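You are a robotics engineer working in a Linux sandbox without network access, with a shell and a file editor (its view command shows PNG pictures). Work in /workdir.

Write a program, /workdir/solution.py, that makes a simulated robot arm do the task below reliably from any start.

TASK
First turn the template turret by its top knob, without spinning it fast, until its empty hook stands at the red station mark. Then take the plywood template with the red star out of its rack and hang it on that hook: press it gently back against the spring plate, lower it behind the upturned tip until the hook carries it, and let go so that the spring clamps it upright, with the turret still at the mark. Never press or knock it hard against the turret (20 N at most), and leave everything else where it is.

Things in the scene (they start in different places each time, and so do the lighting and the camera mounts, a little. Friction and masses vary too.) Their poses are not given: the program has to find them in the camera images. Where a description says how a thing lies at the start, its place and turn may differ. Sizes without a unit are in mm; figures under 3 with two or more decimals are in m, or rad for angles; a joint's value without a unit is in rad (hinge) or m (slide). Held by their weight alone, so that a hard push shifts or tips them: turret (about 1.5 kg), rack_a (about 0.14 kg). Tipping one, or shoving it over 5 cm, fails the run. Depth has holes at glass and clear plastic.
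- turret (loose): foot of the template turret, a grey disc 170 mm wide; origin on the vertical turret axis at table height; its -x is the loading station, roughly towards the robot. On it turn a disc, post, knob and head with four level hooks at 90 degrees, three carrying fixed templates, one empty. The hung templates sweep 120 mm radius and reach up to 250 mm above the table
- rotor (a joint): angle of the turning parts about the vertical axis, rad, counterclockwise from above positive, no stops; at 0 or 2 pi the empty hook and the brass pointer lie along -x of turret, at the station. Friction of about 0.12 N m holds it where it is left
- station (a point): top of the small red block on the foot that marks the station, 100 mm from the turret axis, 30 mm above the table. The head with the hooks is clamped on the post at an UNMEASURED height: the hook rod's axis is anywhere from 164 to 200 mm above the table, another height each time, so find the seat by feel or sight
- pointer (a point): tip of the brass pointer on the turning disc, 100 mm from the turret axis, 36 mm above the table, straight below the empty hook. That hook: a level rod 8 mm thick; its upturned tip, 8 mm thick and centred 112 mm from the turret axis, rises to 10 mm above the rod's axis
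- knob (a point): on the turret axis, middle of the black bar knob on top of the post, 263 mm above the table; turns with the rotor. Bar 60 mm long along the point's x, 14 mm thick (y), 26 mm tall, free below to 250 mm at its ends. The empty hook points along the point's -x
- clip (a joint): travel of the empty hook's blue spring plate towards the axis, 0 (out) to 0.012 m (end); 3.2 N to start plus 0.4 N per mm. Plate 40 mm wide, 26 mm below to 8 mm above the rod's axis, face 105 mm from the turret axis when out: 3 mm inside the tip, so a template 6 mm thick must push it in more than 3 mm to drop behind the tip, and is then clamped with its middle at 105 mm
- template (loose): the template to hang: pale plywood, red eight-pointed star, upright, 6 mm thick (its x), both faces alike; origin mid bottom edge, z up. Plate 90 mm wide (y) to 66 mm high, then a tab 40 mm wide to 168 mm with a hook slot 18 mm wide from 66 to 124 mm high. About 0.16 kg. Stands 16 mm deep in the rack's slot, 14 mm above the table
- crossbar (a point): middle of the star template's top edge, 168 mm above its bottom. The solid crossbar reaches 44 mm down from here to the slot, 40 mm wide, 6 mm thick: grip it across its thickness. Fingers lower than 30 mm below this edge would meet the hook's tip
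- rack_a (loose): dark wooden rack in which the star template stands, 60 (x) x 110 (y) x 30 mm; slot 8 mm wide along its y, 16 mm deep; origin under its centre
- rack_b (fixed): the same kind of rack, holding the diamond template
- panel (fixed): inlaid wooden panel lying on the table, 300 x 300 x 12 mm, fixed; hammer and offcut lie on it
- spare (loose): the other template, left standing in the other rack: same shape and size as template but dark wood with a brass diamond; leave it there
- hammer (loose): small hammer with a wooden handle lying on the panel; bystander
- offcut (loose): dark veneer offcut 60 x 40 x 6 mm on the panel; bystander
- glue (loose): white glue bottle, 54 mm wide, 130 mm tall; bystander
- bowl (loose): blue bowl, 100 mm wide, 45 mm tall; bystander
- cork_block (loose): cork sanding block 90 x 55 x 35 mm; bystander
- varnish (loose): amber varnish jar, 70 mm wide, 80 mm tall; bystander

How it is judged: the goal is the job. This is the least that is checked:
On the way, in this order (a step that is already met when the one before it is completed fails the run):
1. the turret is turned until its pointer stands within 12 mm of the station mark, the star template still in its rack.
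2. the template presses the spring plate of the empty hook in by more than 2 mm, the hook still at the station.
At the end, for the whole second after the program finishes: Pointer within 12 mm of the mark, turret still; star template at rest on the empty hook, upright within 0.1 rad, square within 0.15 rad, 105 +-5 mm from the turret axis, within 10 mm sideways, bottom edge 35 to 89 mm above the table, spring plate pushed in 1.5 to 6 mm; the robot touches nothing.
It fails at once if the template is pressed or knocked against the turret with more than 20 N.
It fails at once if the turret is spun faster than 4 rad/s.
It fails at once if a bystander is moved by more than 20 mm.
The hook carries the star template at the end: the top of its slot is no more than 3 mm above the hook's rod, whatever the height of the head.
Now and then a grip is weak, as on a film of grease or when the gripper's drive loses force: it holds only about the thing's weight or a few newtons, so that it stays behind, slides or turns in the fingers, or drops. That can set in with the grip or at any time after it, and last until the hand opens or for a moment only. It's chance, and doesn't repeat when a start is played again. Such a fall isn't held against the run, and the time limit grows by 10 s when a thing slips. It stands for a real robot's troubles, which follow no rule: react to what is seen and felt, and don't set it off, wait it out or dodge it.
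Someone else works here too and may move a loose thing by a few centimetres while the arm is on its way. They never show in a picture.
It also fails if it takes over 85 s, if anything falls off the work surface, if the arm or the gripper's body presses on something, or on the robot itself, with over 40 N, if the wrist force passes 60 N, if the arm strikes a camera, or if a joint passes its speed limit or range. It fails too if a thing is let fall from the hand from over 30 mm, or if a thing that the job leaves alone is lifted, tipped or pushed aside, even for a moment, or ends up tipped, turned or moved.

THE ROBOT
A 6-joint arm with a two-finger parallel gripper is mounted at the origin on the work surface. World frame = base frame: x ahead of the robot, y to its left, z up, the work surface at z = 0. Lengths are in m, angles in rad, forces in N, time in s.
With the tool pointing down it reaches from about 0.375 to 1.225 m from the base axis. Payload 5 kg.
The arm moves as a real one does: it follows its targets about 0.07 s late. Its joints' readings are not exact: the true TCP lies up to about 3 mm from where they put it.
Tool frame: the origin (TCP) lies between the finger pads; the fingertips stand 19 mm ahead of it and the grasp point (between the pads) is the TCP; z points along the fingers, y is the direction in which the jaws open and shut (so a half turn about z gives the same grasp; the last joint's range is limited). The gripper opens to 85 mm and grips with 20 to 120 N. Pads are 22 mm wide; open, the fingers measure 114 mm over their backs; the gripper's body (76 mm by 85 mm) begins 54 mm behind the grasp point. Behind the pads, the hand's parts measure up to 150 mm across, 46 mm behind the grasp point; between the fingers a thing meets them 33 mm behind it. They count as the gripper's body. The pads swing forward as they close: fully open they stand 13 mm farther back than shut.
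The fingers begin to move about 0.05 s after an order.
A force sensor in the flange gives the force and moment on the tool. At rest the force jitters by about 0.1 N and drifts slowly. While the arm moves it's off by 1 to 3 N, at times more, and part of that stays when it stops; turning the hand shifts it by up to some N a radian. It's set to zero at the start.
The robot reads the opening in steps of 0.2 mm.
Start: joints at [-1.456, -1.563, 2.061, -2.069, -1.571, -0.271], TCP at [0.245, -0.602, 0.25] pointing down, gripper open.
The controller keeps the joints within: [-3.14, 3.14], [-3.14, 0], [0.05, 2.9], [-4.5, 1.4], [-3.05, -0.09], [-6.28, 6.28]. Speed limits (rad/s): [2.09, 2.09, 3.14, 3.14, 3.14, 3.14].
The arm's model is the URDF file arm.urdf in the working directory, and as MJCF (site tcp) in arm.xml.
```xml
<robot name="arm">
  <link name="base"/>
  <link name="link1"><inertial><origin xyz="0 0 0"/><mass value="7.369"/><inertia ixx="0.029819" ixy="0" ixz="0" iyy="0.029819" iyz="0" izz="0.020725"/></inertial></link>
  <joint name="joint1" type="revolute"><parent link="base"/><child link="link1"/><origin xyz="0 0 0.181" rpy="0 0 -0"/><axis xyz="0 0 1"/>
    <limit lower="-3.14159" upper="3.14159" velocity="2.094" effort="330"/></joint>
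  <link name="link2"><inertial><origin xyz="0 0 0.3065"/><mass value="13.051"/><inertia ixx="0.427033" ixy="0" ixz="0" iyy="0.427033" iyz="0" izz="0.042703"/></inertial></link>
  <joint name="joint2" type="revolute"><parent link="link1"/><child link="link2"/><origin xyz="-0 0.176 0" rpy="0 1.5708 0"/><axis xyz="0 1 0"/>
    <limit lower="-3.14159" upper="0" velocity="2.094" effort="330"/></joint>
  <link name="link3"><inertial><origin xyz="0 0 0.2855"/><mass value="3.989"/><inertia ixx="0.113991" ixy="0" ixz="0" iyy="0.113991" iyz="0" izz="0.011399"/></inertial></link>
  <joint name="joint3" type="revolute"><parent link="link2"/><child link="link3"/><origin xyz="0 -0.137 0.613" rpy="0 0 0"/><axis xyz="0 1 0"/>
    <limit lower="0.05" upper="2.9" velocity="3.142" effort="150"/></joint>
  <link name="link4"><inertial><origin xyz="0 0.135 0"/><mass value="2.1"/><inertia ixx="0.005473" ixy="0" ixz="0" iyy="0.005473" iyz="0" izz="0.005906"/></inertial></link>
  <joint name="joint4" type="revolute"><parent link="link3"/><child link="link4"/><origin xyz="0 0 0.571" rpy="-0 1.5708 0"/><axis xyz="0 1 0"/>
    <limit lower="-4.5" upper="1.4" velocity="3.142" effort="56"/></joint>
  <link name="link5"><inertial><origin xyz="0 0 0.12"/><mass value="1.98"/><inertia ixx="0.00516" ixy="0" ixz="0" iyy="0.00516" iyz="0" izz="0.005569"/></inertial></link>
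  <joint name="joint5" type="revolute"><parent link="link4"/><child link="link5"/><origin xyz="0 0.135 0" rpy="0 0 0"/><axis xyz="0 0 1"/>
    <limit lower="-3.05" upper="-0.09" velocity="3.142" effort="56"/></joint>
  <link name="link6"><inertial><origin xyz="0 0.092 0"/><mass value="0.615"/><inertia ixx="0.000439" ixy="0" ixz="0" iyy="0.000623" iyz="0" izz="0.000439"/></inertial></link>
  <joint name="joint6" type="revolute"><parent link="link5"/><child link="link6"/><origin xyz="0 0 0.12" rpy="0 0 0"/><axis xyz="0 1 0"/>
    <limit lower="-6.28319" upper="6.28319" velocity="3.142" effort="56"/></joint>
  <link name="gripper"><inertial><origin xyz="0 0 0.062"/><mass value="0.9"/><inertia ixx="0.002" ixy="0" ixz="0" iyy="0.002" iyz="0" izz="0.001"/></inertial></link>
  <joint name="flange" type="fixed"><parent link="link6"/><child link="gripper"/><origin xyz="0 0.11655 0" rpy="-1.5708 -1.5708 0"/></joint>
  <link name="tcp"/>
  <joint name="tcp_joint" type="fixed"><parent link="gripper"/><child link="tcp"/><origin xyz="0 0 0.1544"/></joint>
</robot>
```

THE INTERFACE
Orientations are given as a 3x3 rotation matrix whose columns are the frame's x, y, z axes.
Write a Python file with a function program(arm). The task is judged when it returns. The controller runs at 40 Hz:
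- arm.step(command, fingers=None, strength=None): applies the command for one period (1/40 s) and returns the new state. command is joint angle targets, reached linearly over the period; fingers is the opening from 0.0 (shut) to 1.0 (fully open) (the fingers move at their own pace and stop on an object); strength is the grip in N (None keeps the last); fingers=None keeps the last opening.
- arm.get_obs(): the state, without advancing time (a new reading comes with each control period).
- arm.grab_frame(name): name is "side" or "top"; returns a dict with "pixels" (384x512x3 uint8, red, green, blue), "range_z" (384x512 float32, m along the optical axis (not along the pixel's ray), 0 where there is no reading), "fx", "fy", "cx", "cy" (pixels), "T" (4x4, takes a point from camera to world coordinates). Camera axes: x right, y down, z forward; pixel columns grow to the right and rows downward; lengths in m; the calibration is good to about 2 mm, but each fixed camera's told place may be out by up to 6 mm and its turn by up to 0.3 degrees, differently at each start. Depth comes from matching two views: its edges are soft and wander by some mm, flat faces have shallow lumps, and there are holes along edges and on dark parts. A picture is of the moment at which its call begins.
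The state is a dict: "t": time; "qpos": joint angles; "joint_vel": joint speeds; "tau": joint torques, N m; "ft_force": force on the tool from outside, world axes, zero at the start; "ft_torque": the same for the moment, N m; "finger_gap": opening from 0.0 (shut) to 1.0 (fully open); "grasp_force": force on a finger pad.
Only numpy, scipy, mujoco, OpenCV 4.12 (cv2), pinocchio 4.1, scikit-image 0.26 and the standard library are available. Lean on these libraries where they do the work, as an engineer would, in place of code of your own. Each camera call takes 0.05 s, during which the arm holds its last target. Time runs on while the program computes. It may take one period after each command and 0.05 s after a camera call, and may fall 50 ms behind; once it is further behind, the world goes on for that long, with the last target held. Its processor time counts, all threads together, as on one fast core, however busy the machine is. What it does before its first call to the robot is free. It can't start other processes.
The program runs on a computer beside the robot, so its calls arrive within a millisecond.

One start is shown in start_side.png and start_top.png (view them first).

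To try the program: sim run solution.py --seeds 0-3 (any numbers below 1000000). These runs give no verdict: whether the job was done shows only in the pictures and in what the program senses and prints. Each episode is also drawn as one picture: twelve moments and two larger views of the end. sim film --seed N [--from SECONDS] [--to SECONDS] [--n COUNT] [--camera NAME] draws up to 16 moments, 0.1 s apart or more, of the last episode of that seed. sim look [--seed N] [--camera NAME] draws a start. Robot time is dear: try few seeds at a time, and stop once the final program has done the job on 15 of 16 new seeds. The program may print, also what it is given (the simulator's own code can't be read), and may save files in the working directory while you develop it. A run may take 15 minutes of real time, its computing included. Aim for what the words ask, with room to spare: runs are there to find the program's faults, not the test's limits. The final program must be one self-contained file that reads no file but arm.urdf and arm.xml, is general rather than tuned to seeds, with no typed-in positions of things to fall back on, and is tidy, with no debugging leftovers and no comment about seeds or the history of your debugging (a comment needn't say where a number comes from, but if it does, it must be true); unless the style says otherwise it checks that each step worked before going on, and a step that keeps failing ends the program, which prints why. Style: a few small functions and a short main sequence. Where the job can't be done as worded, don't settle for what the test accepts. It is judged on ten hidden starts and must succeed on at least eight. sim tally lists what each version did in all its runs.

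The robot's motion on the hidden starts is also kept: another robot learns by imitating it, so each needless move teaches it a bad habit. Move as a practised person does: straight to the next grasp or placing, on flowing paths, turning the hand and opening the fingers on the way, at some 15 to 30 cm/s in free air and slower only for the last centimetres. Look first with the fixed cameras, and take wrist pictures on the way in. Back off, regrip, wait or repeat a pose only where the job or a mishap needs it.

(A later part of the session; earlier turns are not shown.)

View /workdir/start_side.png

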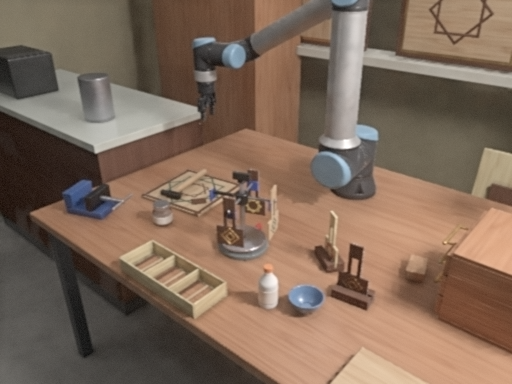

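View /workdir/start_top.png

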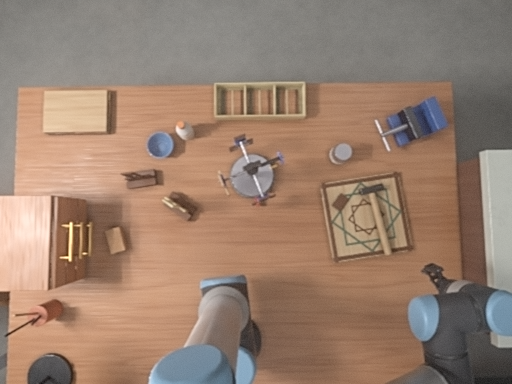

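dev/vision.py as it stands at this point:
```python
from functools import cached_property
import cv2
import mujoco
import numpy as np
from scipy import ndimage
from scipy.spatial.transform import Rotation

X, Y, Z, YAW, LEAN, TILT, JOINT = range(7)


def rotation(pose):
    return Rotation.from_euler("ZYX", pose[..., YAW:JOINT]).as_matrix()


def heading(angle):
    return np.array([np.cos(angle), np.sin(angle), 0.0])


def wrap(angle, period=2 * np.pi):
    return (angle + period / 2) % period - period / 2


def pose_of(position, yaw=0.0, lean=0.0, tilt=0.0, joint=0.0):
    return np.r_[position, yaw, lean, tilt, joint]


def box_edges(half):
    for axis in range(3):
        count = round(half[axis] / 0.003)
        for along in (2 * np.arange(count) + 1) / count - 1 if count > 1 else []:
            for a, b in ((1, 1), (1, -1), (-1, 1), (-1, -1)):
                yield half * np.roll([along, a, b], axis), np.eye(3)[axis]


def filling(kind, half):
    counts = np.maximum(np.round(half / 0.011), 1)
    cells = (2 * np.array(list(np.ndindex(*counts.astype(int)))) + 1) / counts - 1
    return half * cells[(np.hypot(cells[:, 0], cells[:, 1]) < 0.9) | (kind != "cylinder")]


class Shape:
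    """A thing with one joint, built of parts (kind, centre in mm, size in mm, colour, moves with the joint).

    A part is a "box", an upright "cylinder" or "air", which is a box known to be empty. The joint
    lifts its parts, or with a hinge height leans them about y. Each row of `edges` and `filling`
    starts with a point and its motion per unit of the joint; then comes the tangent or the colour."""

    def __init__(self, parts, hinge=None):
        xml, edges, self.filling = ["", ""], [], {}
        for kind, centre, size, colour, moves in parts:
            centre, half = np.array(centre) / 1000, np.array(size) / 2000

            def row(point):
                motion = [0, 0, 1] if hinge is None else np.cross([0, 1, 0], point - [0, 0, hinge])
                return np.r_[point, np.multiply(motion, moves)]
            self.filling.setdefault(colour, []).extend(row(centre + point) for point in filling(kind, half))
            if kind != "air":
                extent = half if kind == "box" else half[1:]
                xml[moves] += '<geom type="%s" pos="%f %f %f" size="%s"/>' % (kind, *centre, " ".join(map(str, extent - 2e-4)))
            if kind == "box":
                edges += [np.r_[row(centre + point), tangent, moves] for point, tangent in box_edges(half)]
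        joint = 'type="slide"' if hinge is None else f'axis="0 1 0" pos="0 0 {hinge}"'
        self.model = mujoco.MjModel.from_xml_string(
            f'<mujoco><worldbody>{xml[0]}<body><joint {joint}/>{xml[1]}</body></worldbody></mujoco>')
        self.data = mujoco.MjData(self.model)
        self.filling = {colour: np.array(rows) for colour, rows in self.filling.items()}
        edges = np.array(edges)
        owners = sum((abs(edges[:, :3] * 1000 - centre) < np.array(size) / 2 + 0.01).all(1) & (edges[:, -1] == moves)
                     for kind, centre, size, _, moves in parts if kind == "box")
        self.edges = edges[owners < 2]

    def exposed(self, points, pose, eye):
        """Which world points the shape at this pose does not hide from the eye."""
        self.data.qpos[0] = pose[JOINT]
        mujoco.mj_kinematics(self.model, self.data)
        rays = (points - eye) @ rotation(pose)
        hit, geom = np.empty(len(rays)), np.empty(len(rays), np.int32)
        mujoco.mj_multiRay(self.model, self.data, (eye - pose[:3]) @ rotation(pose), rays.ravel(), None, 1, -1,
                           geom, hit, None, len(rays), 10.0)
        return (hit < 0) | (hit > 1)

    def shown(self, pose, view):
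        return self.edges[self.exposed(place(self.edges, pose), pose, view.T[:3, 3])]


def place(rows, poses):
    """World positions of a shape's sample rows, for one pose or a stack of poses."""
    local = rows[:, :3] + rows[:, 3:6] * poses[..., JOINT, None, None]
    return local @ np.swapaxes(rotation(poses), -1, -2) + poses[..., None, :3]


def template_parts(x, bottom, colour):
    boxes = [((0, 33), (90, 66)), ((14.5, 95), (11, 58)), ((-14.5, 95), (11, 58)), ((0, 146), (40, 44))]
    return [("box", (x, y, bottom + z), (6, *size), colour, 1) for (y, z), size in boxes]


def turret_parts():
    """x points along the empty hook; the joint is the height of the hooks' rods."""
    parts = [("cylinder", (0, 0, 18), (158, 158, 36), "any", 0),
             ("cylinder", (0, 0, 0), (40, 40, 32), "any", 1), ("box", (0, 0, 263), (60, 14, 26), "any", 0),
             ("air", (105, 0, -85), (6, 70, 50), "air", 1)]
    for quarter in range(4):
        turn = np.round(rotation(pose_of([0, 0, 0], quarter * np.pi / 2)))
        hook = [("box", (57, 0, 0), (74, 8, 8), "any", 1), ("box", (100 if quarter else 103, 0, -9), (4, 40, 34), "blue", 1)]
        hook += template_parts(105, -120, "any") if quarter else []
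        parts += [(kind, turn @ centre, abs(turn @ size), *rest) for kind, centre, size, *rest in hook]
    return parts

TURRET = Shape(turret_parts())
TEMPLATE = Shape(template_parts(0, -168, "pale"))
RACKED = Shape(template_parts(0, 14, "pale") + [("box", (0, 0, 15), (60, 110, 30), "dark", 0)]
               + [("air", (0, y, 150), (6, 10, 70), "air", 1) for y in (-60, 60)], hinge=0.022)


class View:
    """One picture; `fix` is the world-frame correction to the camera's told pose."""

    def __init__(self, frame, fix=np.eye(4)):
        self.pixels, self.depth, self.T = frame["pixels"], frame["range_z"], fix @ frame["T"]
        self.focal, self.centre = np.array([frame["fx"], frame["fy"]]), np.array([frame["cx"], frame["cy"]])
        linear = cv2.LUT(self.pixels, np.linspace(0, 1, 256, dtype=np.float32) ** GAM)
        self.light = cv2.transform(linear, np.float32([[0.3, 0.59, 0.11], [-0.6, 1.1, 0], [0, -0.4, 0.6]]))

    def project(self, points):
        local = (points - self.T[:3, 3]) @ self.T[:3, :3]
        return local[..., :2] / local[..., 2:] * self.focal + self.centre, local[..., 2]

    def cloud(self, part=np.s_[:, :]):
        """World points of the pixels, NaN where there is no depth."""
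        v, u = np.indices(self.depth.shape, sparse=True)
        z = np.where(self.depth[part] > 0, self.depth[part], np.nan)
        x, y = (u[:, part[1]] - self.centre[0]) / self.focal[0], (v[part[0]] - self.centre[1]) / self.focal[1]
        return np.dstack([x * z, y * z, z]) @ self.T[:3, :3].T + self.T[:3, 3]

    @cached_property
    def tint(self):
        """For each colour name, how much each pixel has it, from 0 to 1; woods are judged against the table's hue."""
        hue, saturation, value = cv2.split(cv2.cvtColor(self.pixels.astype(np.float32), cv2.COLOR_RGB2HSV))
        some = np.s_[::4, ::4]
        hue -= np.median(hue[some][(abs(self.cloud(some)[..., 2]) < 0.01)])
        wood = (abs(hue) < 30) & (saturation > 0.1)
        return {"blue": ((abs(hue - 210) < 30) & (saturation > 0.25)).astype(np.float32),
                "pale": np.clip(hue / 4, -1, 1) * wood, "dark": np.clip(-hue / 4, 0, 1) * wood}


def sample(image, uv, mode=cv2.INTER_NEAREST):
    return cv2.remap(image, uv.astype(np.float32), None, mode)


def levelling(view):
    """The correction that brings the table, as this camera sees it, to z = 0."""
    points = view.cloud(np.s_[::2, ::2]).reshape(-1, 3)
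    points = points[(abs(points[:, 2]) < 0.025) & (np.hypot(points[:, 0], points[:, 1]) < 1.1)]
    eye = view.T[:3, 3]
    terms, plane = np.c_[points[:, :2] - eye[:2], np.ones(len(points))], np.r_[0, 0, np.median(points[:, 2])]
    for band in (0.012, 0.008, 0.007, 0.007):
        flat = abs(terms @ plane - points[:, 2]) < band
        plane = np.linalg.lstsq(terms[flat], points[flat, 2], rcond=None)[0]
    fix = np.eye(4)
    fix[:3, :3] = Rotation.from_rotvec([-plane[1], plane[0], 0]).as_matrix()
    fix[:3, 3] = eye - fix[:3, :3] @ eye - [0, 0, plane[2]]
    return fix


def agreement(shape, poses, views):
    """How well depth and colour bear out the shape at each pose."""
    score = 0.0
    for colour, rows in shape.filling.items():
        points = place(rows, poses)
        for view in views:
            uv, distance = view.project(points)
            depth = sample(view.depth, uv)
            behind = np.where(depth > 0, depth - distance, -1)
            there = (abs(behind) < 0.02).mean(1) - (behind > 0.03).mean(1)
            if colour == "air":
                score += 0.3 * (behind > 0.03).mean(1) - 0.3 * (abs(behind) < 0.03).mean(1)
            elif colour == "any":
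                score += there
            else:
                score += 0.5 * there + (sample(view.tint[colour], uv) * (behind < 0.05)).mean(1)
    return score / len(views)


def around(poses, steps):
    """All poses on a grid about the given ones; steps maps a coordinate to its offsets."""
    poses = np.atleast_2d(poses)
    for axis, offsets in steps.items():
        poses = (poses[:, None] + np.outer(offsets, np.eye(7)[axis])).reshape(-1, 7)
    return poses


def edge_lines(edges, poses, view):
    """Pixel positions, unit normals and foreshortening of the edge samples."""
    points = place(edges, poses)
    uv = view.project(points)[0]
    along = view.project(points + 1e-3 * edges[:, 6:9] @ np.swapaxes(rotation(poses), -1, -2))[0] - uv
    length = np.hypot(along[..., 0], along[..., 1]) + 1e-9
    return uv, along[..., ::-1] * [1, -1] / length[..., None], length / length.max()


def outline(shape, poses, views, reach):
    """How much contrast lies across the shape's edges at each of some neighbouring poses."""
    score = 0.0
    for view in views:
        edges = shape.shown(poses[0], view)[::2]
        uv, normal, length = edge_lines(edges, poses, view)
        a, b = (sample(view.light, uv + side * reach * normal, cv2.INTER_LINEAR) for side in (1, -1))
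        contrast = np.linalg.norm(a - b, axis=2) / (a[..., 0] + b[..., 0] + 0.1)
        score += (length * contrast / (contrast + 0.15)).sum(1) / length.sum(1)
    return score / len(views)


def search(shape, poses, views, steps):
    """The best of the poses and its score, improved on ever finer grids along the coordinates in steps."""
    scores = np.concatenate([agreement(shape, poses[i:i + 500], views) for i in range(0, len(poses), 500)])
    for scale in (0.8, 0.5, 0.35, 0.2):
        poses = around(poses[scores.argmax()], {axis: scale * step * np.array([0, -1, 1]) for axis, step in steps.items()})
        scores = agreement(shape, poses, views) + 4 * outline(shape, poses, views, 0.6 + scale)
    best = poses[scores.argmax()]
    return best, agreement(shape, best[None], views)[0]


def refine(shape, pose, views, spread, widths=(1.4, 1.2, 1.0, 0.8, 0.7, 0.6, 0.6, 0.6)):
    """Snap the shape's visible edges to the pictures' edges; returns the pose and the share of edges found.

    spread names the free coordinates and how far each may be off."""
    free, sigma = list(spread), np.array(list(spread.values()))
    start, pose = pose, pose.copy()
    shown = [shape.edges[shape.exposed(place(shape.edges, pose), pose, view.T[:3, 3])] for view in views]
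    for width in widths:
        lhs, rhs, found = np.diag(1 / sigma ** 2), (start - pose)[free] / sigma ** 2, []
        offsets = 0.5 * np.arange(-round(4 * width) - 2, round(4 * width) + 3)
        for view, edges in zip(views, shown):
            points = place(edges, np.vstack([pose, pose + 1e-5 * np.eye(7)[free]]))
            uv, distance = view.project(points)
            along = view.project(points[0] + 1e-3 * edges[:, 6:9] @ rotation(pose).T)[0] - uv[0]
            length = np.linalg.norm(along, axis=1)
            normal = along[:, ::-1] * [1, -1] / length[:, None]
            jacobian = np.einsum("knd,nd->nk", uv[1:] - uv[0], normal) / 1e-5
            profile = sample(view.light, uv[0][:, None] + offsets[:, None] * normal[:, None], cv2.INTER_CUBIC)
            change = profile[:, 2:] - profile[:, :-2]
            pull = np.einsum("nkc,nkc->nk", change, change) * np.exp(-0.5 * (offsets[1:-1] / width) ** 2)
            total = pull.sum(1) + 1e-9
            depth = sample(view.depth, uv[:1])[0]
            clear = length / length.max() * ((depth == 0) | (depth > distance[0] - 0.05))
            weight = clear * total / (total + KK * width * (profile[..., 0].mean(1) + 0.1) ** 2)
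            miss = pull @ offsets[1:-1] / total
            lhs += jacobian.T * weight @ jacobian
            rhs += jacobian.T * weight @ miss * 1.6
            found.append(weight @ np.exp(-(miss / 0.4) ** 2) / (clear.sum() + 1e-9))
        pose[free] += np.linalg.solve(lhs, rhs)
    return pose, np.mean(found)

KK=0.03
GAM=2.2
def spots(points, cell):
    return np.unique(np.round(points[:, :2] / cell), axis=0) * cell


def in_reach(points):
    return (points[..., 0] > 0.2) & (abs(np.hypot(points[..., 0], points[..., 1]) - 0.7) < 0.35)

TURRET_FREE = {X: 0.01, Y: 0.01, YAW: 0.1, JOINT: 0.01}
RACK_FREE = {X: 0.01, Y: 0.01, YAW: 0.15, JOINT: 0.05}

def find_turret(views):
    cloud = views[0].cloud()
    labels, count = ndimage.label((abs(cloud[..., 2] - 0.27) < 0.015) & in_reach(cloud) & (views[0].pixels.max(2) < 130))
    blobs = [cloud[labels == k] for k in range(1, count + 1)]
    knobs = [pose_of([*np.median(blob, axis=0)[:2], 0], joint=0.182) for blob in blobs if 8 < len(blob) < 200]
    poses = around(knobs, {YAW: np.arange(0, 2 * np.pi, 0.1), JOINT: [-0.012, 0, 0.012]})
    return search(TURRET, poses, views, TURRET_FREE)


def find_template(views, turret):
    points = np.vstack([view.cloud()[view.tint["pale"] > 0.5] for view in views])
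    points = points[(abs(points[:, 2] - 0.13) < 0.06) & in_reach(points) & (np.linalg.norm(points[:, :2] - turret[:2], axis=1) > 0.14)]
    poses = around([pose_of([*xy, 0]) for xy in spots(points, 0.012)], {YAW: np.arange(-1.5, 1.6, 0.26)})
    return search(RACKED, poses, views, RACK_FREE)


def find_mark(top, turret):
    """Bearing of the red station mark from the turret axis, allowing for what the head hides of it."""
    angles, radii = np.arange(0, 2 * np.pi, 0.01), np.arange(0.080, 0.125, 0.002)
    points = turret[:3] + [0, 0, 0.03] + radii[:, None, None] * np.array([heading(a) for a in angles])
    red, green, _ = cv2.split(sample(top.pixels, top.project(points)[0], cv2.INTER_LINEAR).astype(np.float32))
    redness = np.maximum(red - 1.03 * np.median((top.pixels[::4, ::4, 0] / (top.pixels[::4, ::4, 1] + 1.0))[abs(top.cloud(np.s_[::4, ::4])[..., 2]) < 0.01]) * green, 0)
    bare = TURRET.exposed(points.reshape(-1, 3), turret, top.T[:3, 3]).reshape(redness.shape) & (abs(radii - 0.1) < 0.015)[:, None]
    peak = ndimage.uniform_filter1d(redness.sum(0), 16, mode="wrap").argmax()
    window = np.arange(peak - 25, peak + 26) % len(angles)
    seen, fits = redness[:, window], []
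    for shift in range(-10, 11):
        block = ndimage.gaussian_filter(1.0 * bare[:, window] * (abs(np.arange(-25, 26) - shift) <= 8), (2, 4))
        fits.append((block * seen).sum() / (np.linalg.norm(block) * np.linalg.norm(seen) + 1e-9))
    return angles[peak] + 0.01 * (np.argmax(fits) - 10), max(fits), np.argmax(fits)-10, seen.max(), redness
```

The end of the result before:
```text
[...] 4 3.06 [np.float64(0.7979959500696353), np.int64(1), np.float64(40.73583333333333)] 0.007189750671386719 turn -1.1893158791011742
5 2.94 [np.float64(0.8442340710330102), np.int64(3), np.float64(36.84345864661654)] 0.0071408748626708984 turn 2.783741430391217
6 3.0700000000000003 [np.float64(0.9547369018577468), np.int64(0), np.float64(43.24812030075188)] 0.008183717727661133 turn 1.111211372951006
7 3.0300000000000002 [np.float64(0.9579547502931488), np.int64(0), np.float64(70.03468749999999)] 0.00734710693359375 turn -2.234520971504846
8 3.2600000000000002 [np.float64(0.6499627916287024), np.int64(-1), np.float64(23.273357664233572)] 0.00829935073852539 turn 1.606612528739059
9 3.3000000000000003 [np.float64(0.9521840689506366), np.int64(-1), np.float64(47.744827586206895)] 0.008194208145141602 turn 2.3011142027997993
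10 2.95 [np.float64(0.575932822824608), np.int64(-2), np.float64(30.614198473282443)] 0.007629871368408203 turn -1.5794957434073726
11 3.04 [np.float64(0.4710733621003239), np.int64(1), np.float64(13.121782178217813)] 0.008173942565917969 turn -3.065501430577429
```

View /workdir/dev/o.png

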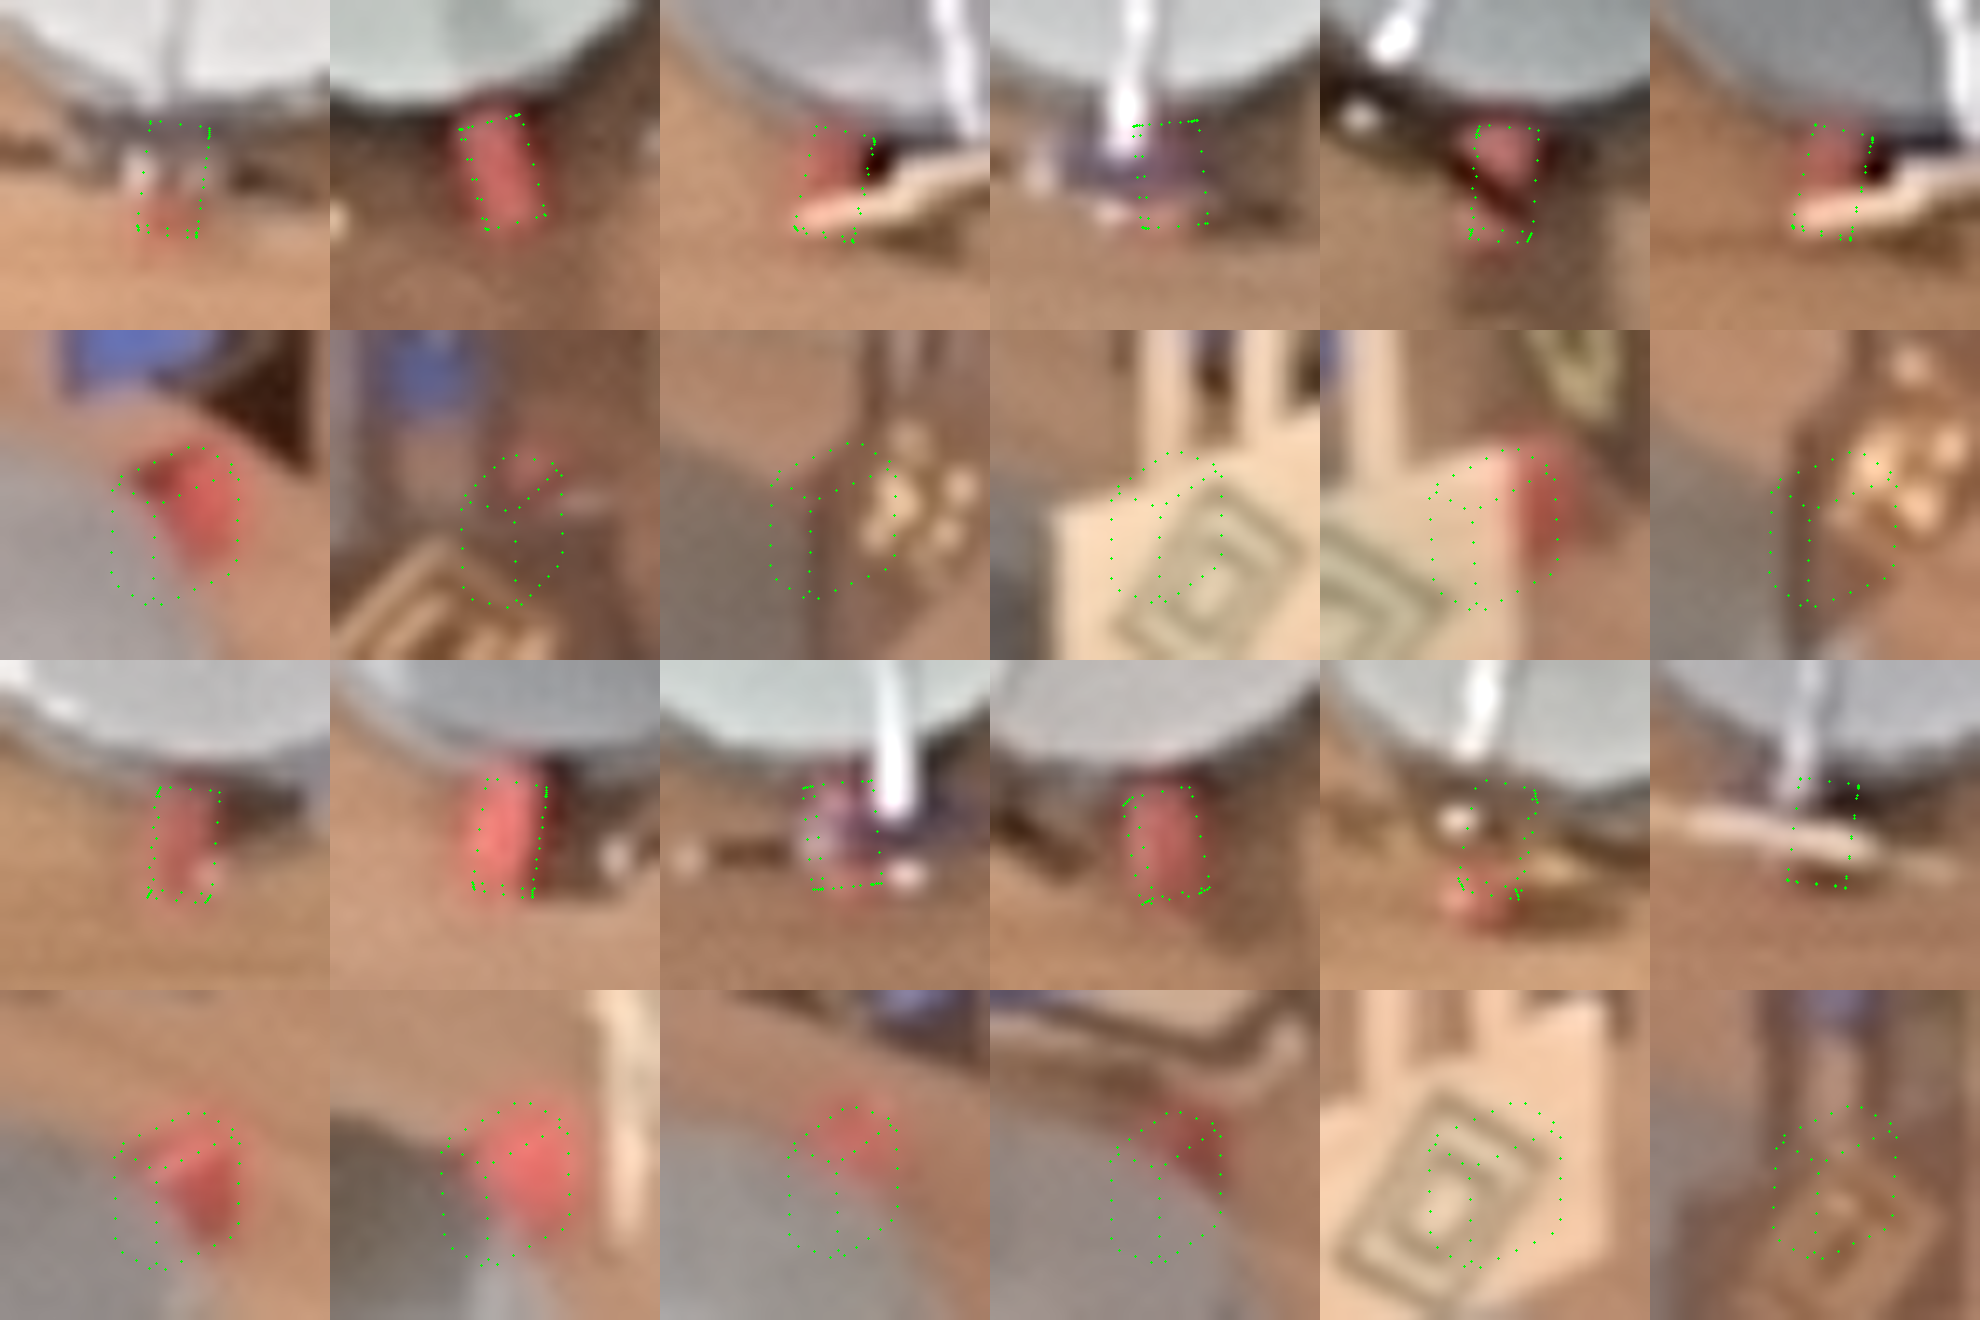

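```bash
cd /workdir; cat > dev/motion.py <<'E'
DT = 1 / 40
DOWN = np.array([[0.0, 1, 0], [1, 0, 0], [0, 0, -1]])


class Hand:
    """Moves the tool through poses (x, y, z, yaw, lean, tilt): at zero angles it points down, jaws along x."""

    def __init__(self, arm):
        self.arm, self.model = arm, mujoco.MjModel.from_xml_path("arm.xml")
        self.data = mujoco.MjData(self.model)
        self.obs = arm.get_obs()
        self.joints = self.obs["qpos"].copy()
        self.target = self.goal = self.pose()
        self.pending = np.zeros((0, 7))
        self.opening, self.strength = 0.085, 40

    def forward(self, joints):
        self.data.qpos[:] = joints
        mujoco.mj_kinematics(self.model, self.data)
        return self.data.site_xpos[0].copy(), self.data.site_xmat[0].reshape(3, 3) @ DOWN.T

    def pose(self):
        position, turn = self.forward(self.obs["qpos"])
        return pose_of(position, *Rotation.from_matrix(turn).as_euler("ZYX"))

    def step(self):
        self.target, self.pending = self.target + self.pending[:1].sum(0), self.pending[1:]
        jacobian, wanted = np.empty((6, 6)), rotation(self.target)
        for _ in range(2):
            position, turn = self.forward(self.joints)
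            mujoco.mj_comPos(self.model, self.data)
            mujoco.mj_jacSite(self.model, self.data, jacobian[:3], jacobian[3:], 0)
            error = np.r_[self.target[:3] - position, Rotation.from_matrix(wanted @ turn.T).as_rotvec()]
            self.joints = self.joints + np.linalg.solve(jacobian, error)
        self.obs = self.arm.step(self.joints, self.opening / 0.085, self.strength)

    def move(self, pose, speed=0.28, ramp=0.6, until=lambda: False):
        change, self.goal = pose - self.goal, pose.copy()
        ticks = int(max(np.linalg.norm(change[:3]), 0.16 * abs(change[YAW:]).max()) / speed / DT) + 1
        shares = np.convolve(np.ones(ticks), np.hanning(round(ramp / DT) + 2)[1:-1])
        self.pending = np.pad(self.pending, ((0, max(0, len(shares) - len(self.pending))), (0, 0)))
        self.pending[:len(shares)] += np.outer(shares / shares.sum(), change)
        return self.run(ticks, until)

    def run(self, ticks, until=lambda: False):
        for _ in range(ticks):
            self.step()
            if until():
                self.pending, self.goal = self.pending[:0], self.target.copy()
                return True
        return False

    def settle(self, until=lambda: False):
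        return self.run(len(self.pending) + 3, until)
E
python - <<'E'
s=open('/workdir/dev/vision.py').read()
s=s.replace('''        edges = np.array(edges)
''','''        edges = np.array(edges)
''').replace('''    def __init__(self, parts, hinge=None):
        xml, edges, self.filling = ["", ""], [], {}''','''    def __init__(self, parts, hinge=None, edges=()):
        xml, edges, self.filling = ["", ""], list(edges), {}''')
s=s.replace("TURRET = Shape(turret_parts())","""TURRET = Shape(turret_parts())
TURRET_FROM_ABOVE = Shape(turret_parts(), edges=[np.r_[0.079 * heading(a) + [0, 0, 0.036], 0, 0, 0, heading(a + np.pi / 2), 0]
                                                 for a in np.arange(0, 2 * np.pi, 0.03)])""")
open('/workdir/dev/vision.py','w').write(s)
E
cat > dev/rec.py <<'E'
import pickle,time
class Rec:
    def __init__(s,arm): s.a=arm;s.log=[];s.frames=[];s.notes=[]
    def get_obs(s): return s.a.get_obs()
    def step(s,q,f=None,st=None):
        o=s.a.step(q,f,st);s.log.append((o,np.array(q),f));return o
    def grab_frame(s,n):
        o=s.a.get_obs();f=s.a.grab_frame(n);s.frames.append((n,o,f));return f
    def save(s): pickle.dump(dict(log=s.log,frames=s.frames,notes=s.notes),open(f"/workdir/dev/run_{time.time():.3f}.pkl","wb"))
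np.set_printoptions(precision=1,suppress=True,linewidth=200)
E
cat > dev/e1.py <<'E'
def program(arm):
    arm=Rec(arm)
    try: exp(arm)
    finally: arm.save()
def exp(arm):
    h=Hand(arm);fr={n:arm.grab_frame(n) for n in('top','side')}
    fix={n:levelling(View(fr[n])) for n in fr};views=[View(fr[n],fix[n]) for n in fr]
    tu,_=find_turret(views);ps=refine(TURRET,tu,views[1:],TURRET_FREE)[0]
    t0=ps.copy();t0[:2]=tu[:2];pt=refine(TURRET_FROM_ABOVE,t0,views[:1],{X:.01,Y:.01,YAW:.05})[0]
    turn=wrap(find_mark(views[0],pt)[0]-pt[YAW]);tu=(ps+pt)/2
    print('top',pt*1000,'side',ps*1000,turn)
    for n,v,p in zip(fr,views,(pt,ps)): v.T[:2,3]+=(tu-p)[:2];fix[n][:2,3]+=(tu-p)[:2]
    te=refine(RACKED,find_template(views,tu)[0],views,RACK_FREE)[0];print('rack',te*1000,arm.get_obs()['t'])
    def look(shape,p,free):
        v=View(arm.grab_frame('side'),fix['side']);t=time.process_time()
        g=np.arange(-.06,.061,.012)
        q,sc=search(shape,around(p,{X:g,Y:g}),[v],free);q,f=refine(shape,q,[v],free);print('look t=%.2f'%h.obs['t'],(q-p)*1000,sc,f,time.process_time()-t);return q
    yaw=h.goal[YAW]+wrap(tu[YAW]+np.pi/2-h.goal[YAW],np.pi)
    h.opening=.06;h.strength=25
    h.move(pose_of([*tu[:2],.35],yaw));h.move(pose_of([*tu[:2],.315],yaw),.15);h.settle()
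    q=look(TURRET,tu,{X:.01,Y:.01,YAW:.05})
    if np.linalg.norm((q-tu)[:2])>.005: yaw+=q[YAW]-tu[YAW];tu=q;h.move(pose_of([*tu[:2],.315],yaw));h.settle()
    h.move(pose_of([*tu[:2],.276],yaw),.12,.3);h.settle();h.run(5)
    h.opening=0;h.run(35);print('gap',h.obs['finger_gap']*85)
    look(TURRET,tu,{X:.01,Y:.01,YAW:.05})
    yaw+=turn;h.move(pose_of([*tu[:2],.276],yaw),.24);h.settle();h.run(8);tu[YAW]+=turn
    look(TURRET,tu,{X:.01,Y:.01,YAW:.05})
    h.opening=.05;h.run(20)
    h.move(pose_of([*tu[:2],.33],yaw),.2)
    yaw+=wrap(te[YAW]-yaw,np.pi)
    h.move(pose_of([*te[:2],.30],yaw));h.move(pose_of([*te[:2],.225],yaw));h.settle()
    arm.grab_frame('top');q=look(RACKED,te,RACK_FREE);look(TURRET,tu,{X:.01,Y:.01,YAW:.05})
    if np.linalg.norm((q-te)[:2])>.007: yaw+=wrap(q[YAW]-te[YAW],np.pi);te=q;h.move(pose_of([*te[:2],.225],yaw));h.settle()
    h.move(pose_of([*te[:2],.177],yaw),.12,.3);h.settle();h.run(5)
    h.opening=0;h.strength=60;h.run(35);print('gap',h.obs['finger_gap']*85);look(RACKED,te,RACK_FREE)
    h.move(pose_of([*te[:2],.235],yaw),.12,.3);h.settle();h.run(8);arm.grab_frame('side')
    yaw+=wrap(tu[YAW]-yaw,np.pi);z=tu[JOINT]+.048+.014-.005
    h.move(pose_of([*te[:2],.38],yaw));h.move(pose_of([*(tu[:3]+.17*heading(tu[YAW]))[:2],.38],yaw));h.move(pose_of([*(tu[:3]+.17*heading(tu[YAW]))[:2],z],yaw));h.settle();h.run(5)
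    arm.grab_frame('top');q=look(TURRET,tu,{X:.01,Y:.01,YAW:.05})
    if np.linalg.norm((q-tu)[:2])>.005:return
    h.move(pose_of([*(tu[:3]+.13*heading(tu[YAW]))[:2],z],yaw),.1,.3);h.settle();h.run(5);arm.grab_frame('side');f0=h.obs['ft_force']
    h.move(pose_of([*(tu[:3]+.09*heading(tu[YAW]))[:2],z],yaw),.012,.2,lambda:(h.obs['ft_force']-f0)@heading(tu[YAW])>5.2);h.run(12);arm.grab_frame('side')
    print('r',(h.pose()-tu)[:3]@heading(tu[YAW])*1000,h.obs['ft_force']-f0)
    h.move(h.goal-[0,0,.025,0,0,0,0],.008,.2,lambda:(h.obs['ft_force']-f0)[2]>7);h.run(12);print('dz',(h.pose()[2]-z)*1000,h.obs['ft_force']-f0);arm.grab_frame('side')
    h.opening=.025;h.run(20);h.move(h.goal+[0,0,.06,0,0,0,0],.1);h.settle();arm.grab_frame('side')
E
cat dev/vision.py dev/motion.py dev/rec.py dev/e1.py > dev/x.py; sim run dev/x.py --seeds 0-2
cat > dev/ren.sh <<'E'
i=$1; for f in $(ls /workdir/dev/run_*.pkl|sort); do mv $f /workdir/dev/r$i.pkl; i=$((i+1)); done
E
sh dev/ren.sh 0; ls pics; python -c "import matplotlib"
```

```text
seed 0: ran (24.98 s, 0.16 s of it while the program computed)
  peaks (forces smoothed over 0.04 s; joint_speed as a share of its limit): {'wrist_N': 8.62, 'joint_speed': 0.48}
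  printed:
    top [ 646.3  -71.6    0.  1412.1    0.     0.   170.4] side [ 643.4  -73.2    0.  1416.4    0.     0.   170.4] 1.6078952609844261
    rack [452.3 117.9   0.  283.9   0.    0.   15.5] 0.2583
    look t=3.56 [-0.  0.  0.  1.  0.  0.  0.] 1.6809003496503496 0.6003397119018272 0.023715195000000078
    gap 13.329274004683839
    look t=5.28 [ 0.5 -0.9  0.   2.8  0.   0.   0. ] 1.5764423076923078 0.5879526189692629 0.02771091399999981
    look t=7.26 [ 1.1 -3.8  0.  -6.8  0.   0.   0. ] 1.0511363636363635 0.5919450908675778 0.031765394
    look t=9.98 [-1.8 -1.9  0.  18.5  0.   0.   6.6] 1.938026783141223 0.6289328363183905 0.019998895999999933
    look t=9.98 [ 0.7 -3.9  0.  -7.1  0.   0.   0. ] 1.0930944055944056 0.6016370513896856 0.031941943000000084
    gap 4.729742388758782
    look t=11.91 [-1.8 -1.8  0.  14.4  0.   0.  21. ] 1.9388859542933379 0.5944845908445768 0.02401071499999996
    look t=15.53 [ 1.  -3.8  0.  -5.4  0.   0.   0. ] 1.0721153846153846 0.6052160556098748 0.02788992499999976
    r 104.60367588784075 [-4.6  0.4  2.7]
    dz -18.270583071959805 [-6.   1.2  5.9]
seed 1: ran (25.28 s, 0.13 s of it while the program computed)
  peaks (forces smoothed over 0.04 s; joint_speed as a share of its limit): {'wrist_N': 11.44, 'joint_speed': 0.47}
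  printed:
    top [ 531.6  -87.2    0.  5662.3    0.     0.   181.2] side [ 538.1  -86.3    0.  5683.2    0.     0.   181.2] -2.292253469843371
    rack [488.1 118.7   0.  -26.6   0.    0.    3.9] 0.2333
    look t=3.28 [-0.3 -0.5  0.  11.3  0.   0.   0. ] 1.0904283216783217 0.5747774466011462 0.027766932999999883
    gap 13.329274004683839
    look t=5.01 [-0.2 -0.4  0.   9.9  0.   0.   0. ] 1.0867132867132867 0.5668027734920776 0.031792143000000106
    look t=7.46 [-0.2  1.4  0.  -6.5  0.   0.   0. ] 1.3265734265734266 0.6090292182339985 0.027988475000000124
    look t=9.98 [-1.  -1.2  0.  15.9  0.   0.  -3.8] 2.1786414872516287 0.5731032579669117 0.02400200500000005
    look t=9.98 [-0.2  1.1  0.  -4.6  0.   0.   0. ] 1.3831293706293706 0.6068037969149336 0.029607928999999977
    gap 4.729742388758782
    look t=11.91 [-0.2 -0.1  0.  19.5  0.   0.  15.9] 2.098741574720903 0.5726020170909722 0.026377270000000008
    look t=15.86 [ 0.3  1.3  0.  -4.7  0.   0.   0. ] 1.3625874125874127 0.5799806566216782 0.0357235819999997
    r 102.08932252521267 [-5.3 -1.   2.6]
    dz -16.338609943191447 [-7.5 -0.   9.6]
seed 2: ran (18.1 s, 0.1 s of it while the program computed)
  peaks (forces smoothed over 0.04 s; joint_speed as a share of its limit): {'wrist_N': 9.84, 'joint_speed': 0.52}
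  printed:
    top [603.2 -51.3   0.  156.5   0.    0.  195.6] side [611.3 -48.7   0.  161.3   0.    0.  195.6] 2.7835480793573026
    rack [378.3 210.    0.  -86.2   0.    0.  -18.3] 0.2
    look t=3.50 [ 0.6 -0.   0.  10.6  0.   0.   0. ] 1.5666083916083915 0.5220815096632204 0.02670690099999984
    gap 13.329274004683839
    look t=5.22 [ 1.6  0.3  0.  -4.7  0.   0.   0. ] 1.4518793706293707 0.5324914624613738 0.034316239000000026
    look t=8.00 [13.9 -0.1  0.  -3.2  0.   0.   0. ] 1.1963723776223776 0.5861887185773507 0.030718030000000063
    look t=11.00 [ -4.9  -1.9   0.  -10.6   0.    0.  -40.1] 2.062776028387474 0.5670657709192505 0.02381359400000016
    look t=11.00 [14.8  0.5  0.  -5.5  0.   0.   0. ] 1.1166083916083915 0.560187090674967 0.027875673999999906
    gap 4.729742388758782
    look t=12.93 [-4.2 -2.2  0.  -3.9  0.   0.  -2.7] 2.0075323276447525 0.573510800940553 0.019310084000000005
    look t=16.70 [14.  -0.1  0.  -2.3  0.   0.   0. ] 1.1893793706293705 0.5887419683087671 0.035866282000000194
seed 0 drawn, picture: /workdir/pics/film_15_0.png
seed 1 drawn, picture: /workdir/pics/film_15_1.png
seed 2 drawn, picture: /workdir/pics/film_15_2.png
3 run
film_15_0.png
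film_15_1.png
film_15_2.png
Traceback (most recent call last):
  File "<string>", line 1, in <module>
    import matplotlib
ModuleNotFoundError: No module named 'matplotlib'
```

```bash
cd /workdir; cat > dev/plot.py <<'E'
import sys,pickle,cv2,numpy as np,mujoco
m=mujoco.MjModel.from_xml_path('arm.xml');d=mujoco.MjData(m)
def fk(q): d.qpos[:]=q;mujoco.mj_kinematics(m,d);return d.site_xpos[0].copy()
def panel(t,Y,name,W=1900,H=260):
    im=np.full((H,W,3),255,'u1');lo,hi=Y.min(),Y.max();hi+=1e-6;X=lambda a:50+(a-t[0])/(t[-1]-t[0])*(W-60);V=lambda y:H-15-(y-lo)/(hi-lo)*(H-30)
    st=10**np.floor(np.log10((hi-lo)/2));st*=2 if (hi-lo)/st>10 else 1
    for y in np.arange(np.ceil(lo/st)*st,hi,st): cv2.line(im,(50,int(V(y))),(W,int(V(y))),(225,)*3);cv2.putText(im,'%.3g'%(y+0 if abs(y)>1e-9 else 0),(0,int(V(y))+4),0,.4,(0,0,0))
    for a in np.arange(np.ceil(t[0]),t[-1]): cv2.line(im,(int(X(a)),0),(int(X(a)),H),(225,)*3);cv2.putText(im,'%d'%a,(int(X(a)),H-2),0,.4,(0,0,0))
    for y,c in zip(Y.T,[(0,0,220),(0,160,0),(220,0,0),(0,0,0)]): cv2.polylines(im,[np.c_[X(t),V(y)].astype('i4')],0,c,1,cv2.LINE_AA)
    cv2.putText(im,name,(60,15),0,.55,(0,0,0));return im
ims=[]
for a in sys.argv[1:]:
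    s,*r=a.split(':');L=pickle.load(open(f'dev/r{s}.pkl','rb'))['log']
    if r: L=[l for l in L if float(r[0])<l[0]['t']<float(r[1])]
    g=lambda k:np.array([l[0][k] for l in L]);t=g('t');P=np.array([fk(q) for q in g('qpos')])
    v=np.r_[0,np.linalg.norm(np.diff(P,axis=0),axis=1)/np.diff(t)]
    ims+=[panel(t,g('ft_force'),f'{s} F'),panel(t,g('ft_torque'),'M',H=170),panel(t,np.c_[g('finger_gap')*85,g('grasp_force'),v*100,abs(g('joint_vel')[:,5])*20],'gap, grasp, cm/s, w6',H=170)]
cv2.imwrite('dev/o.png',np.vstack(ims))
E
python dev/plot.py 0 1 2
```

View /workdir/dev/o.png

View /workdir/pics/film_15_1.png

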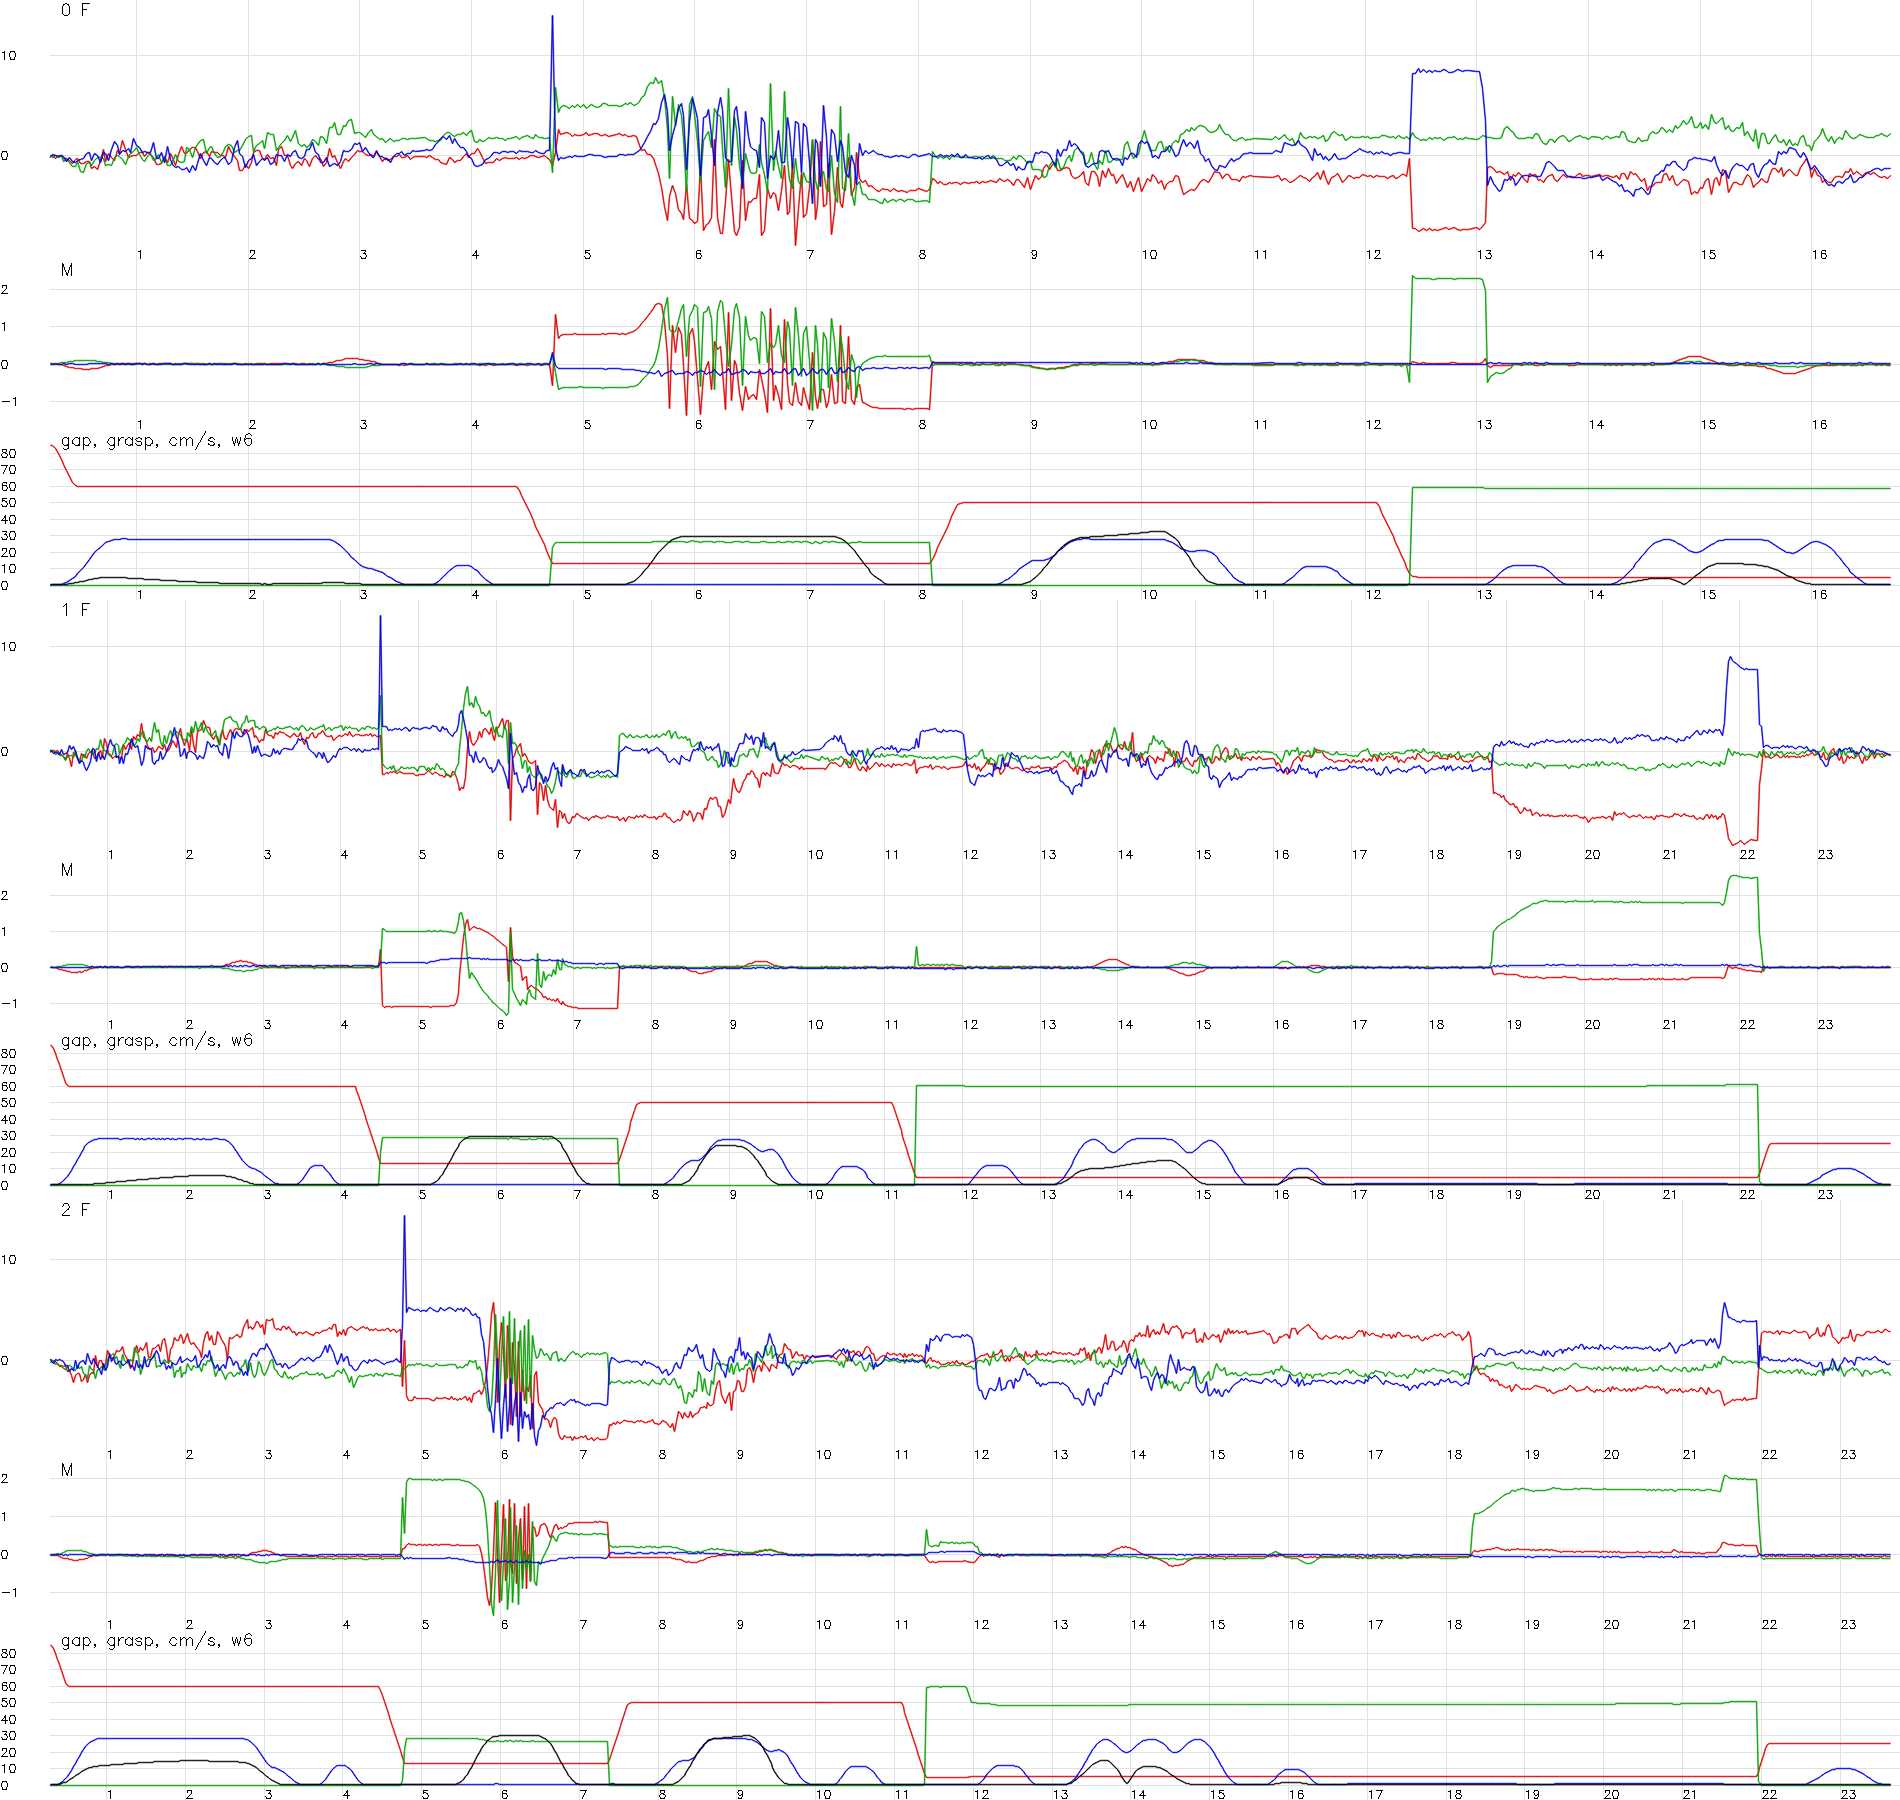

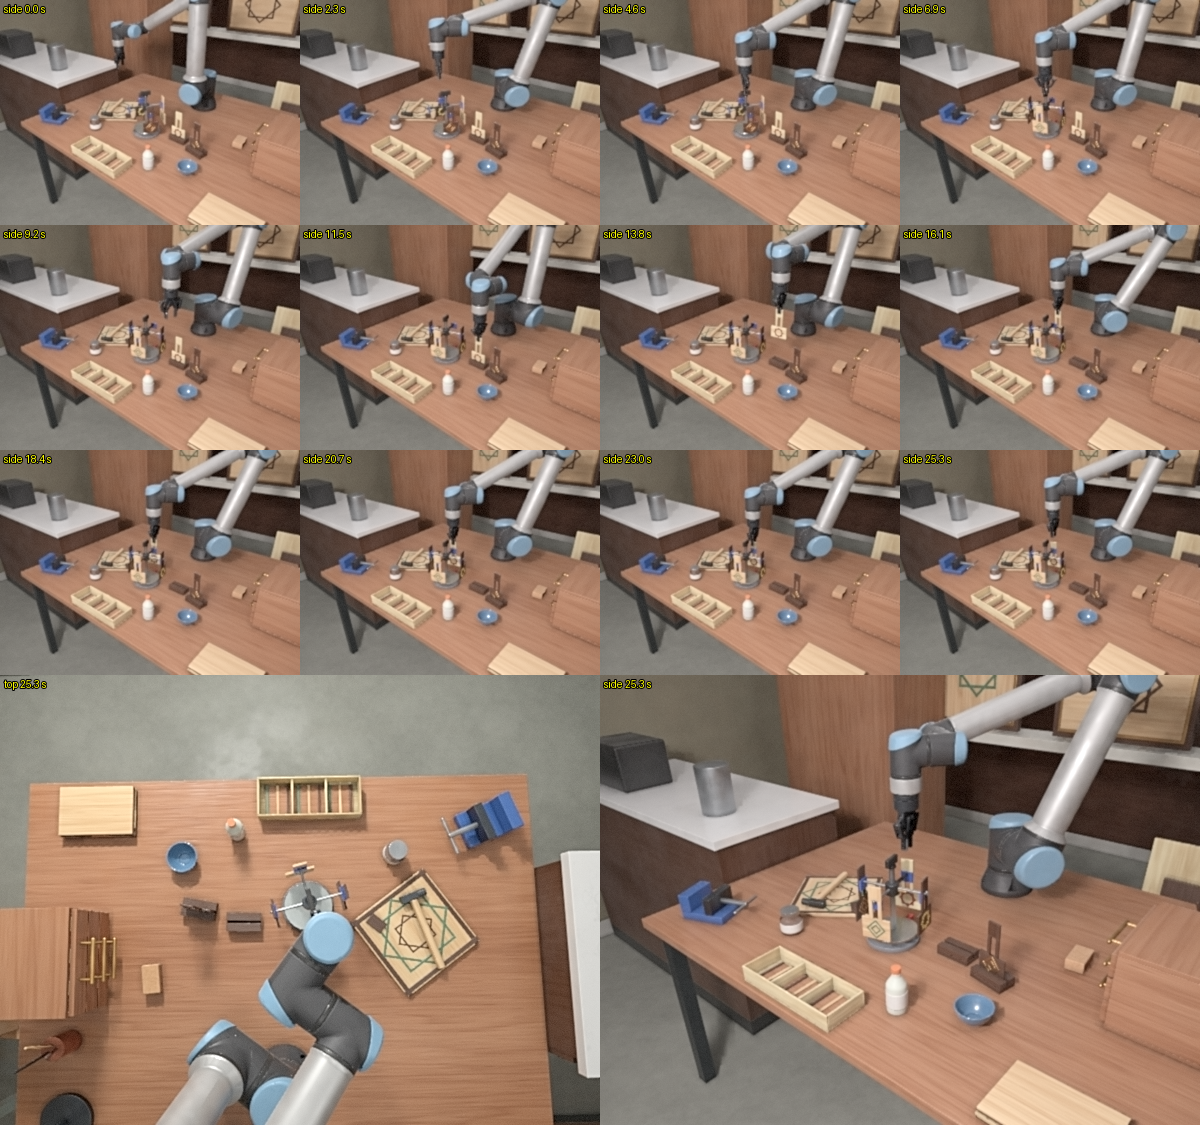

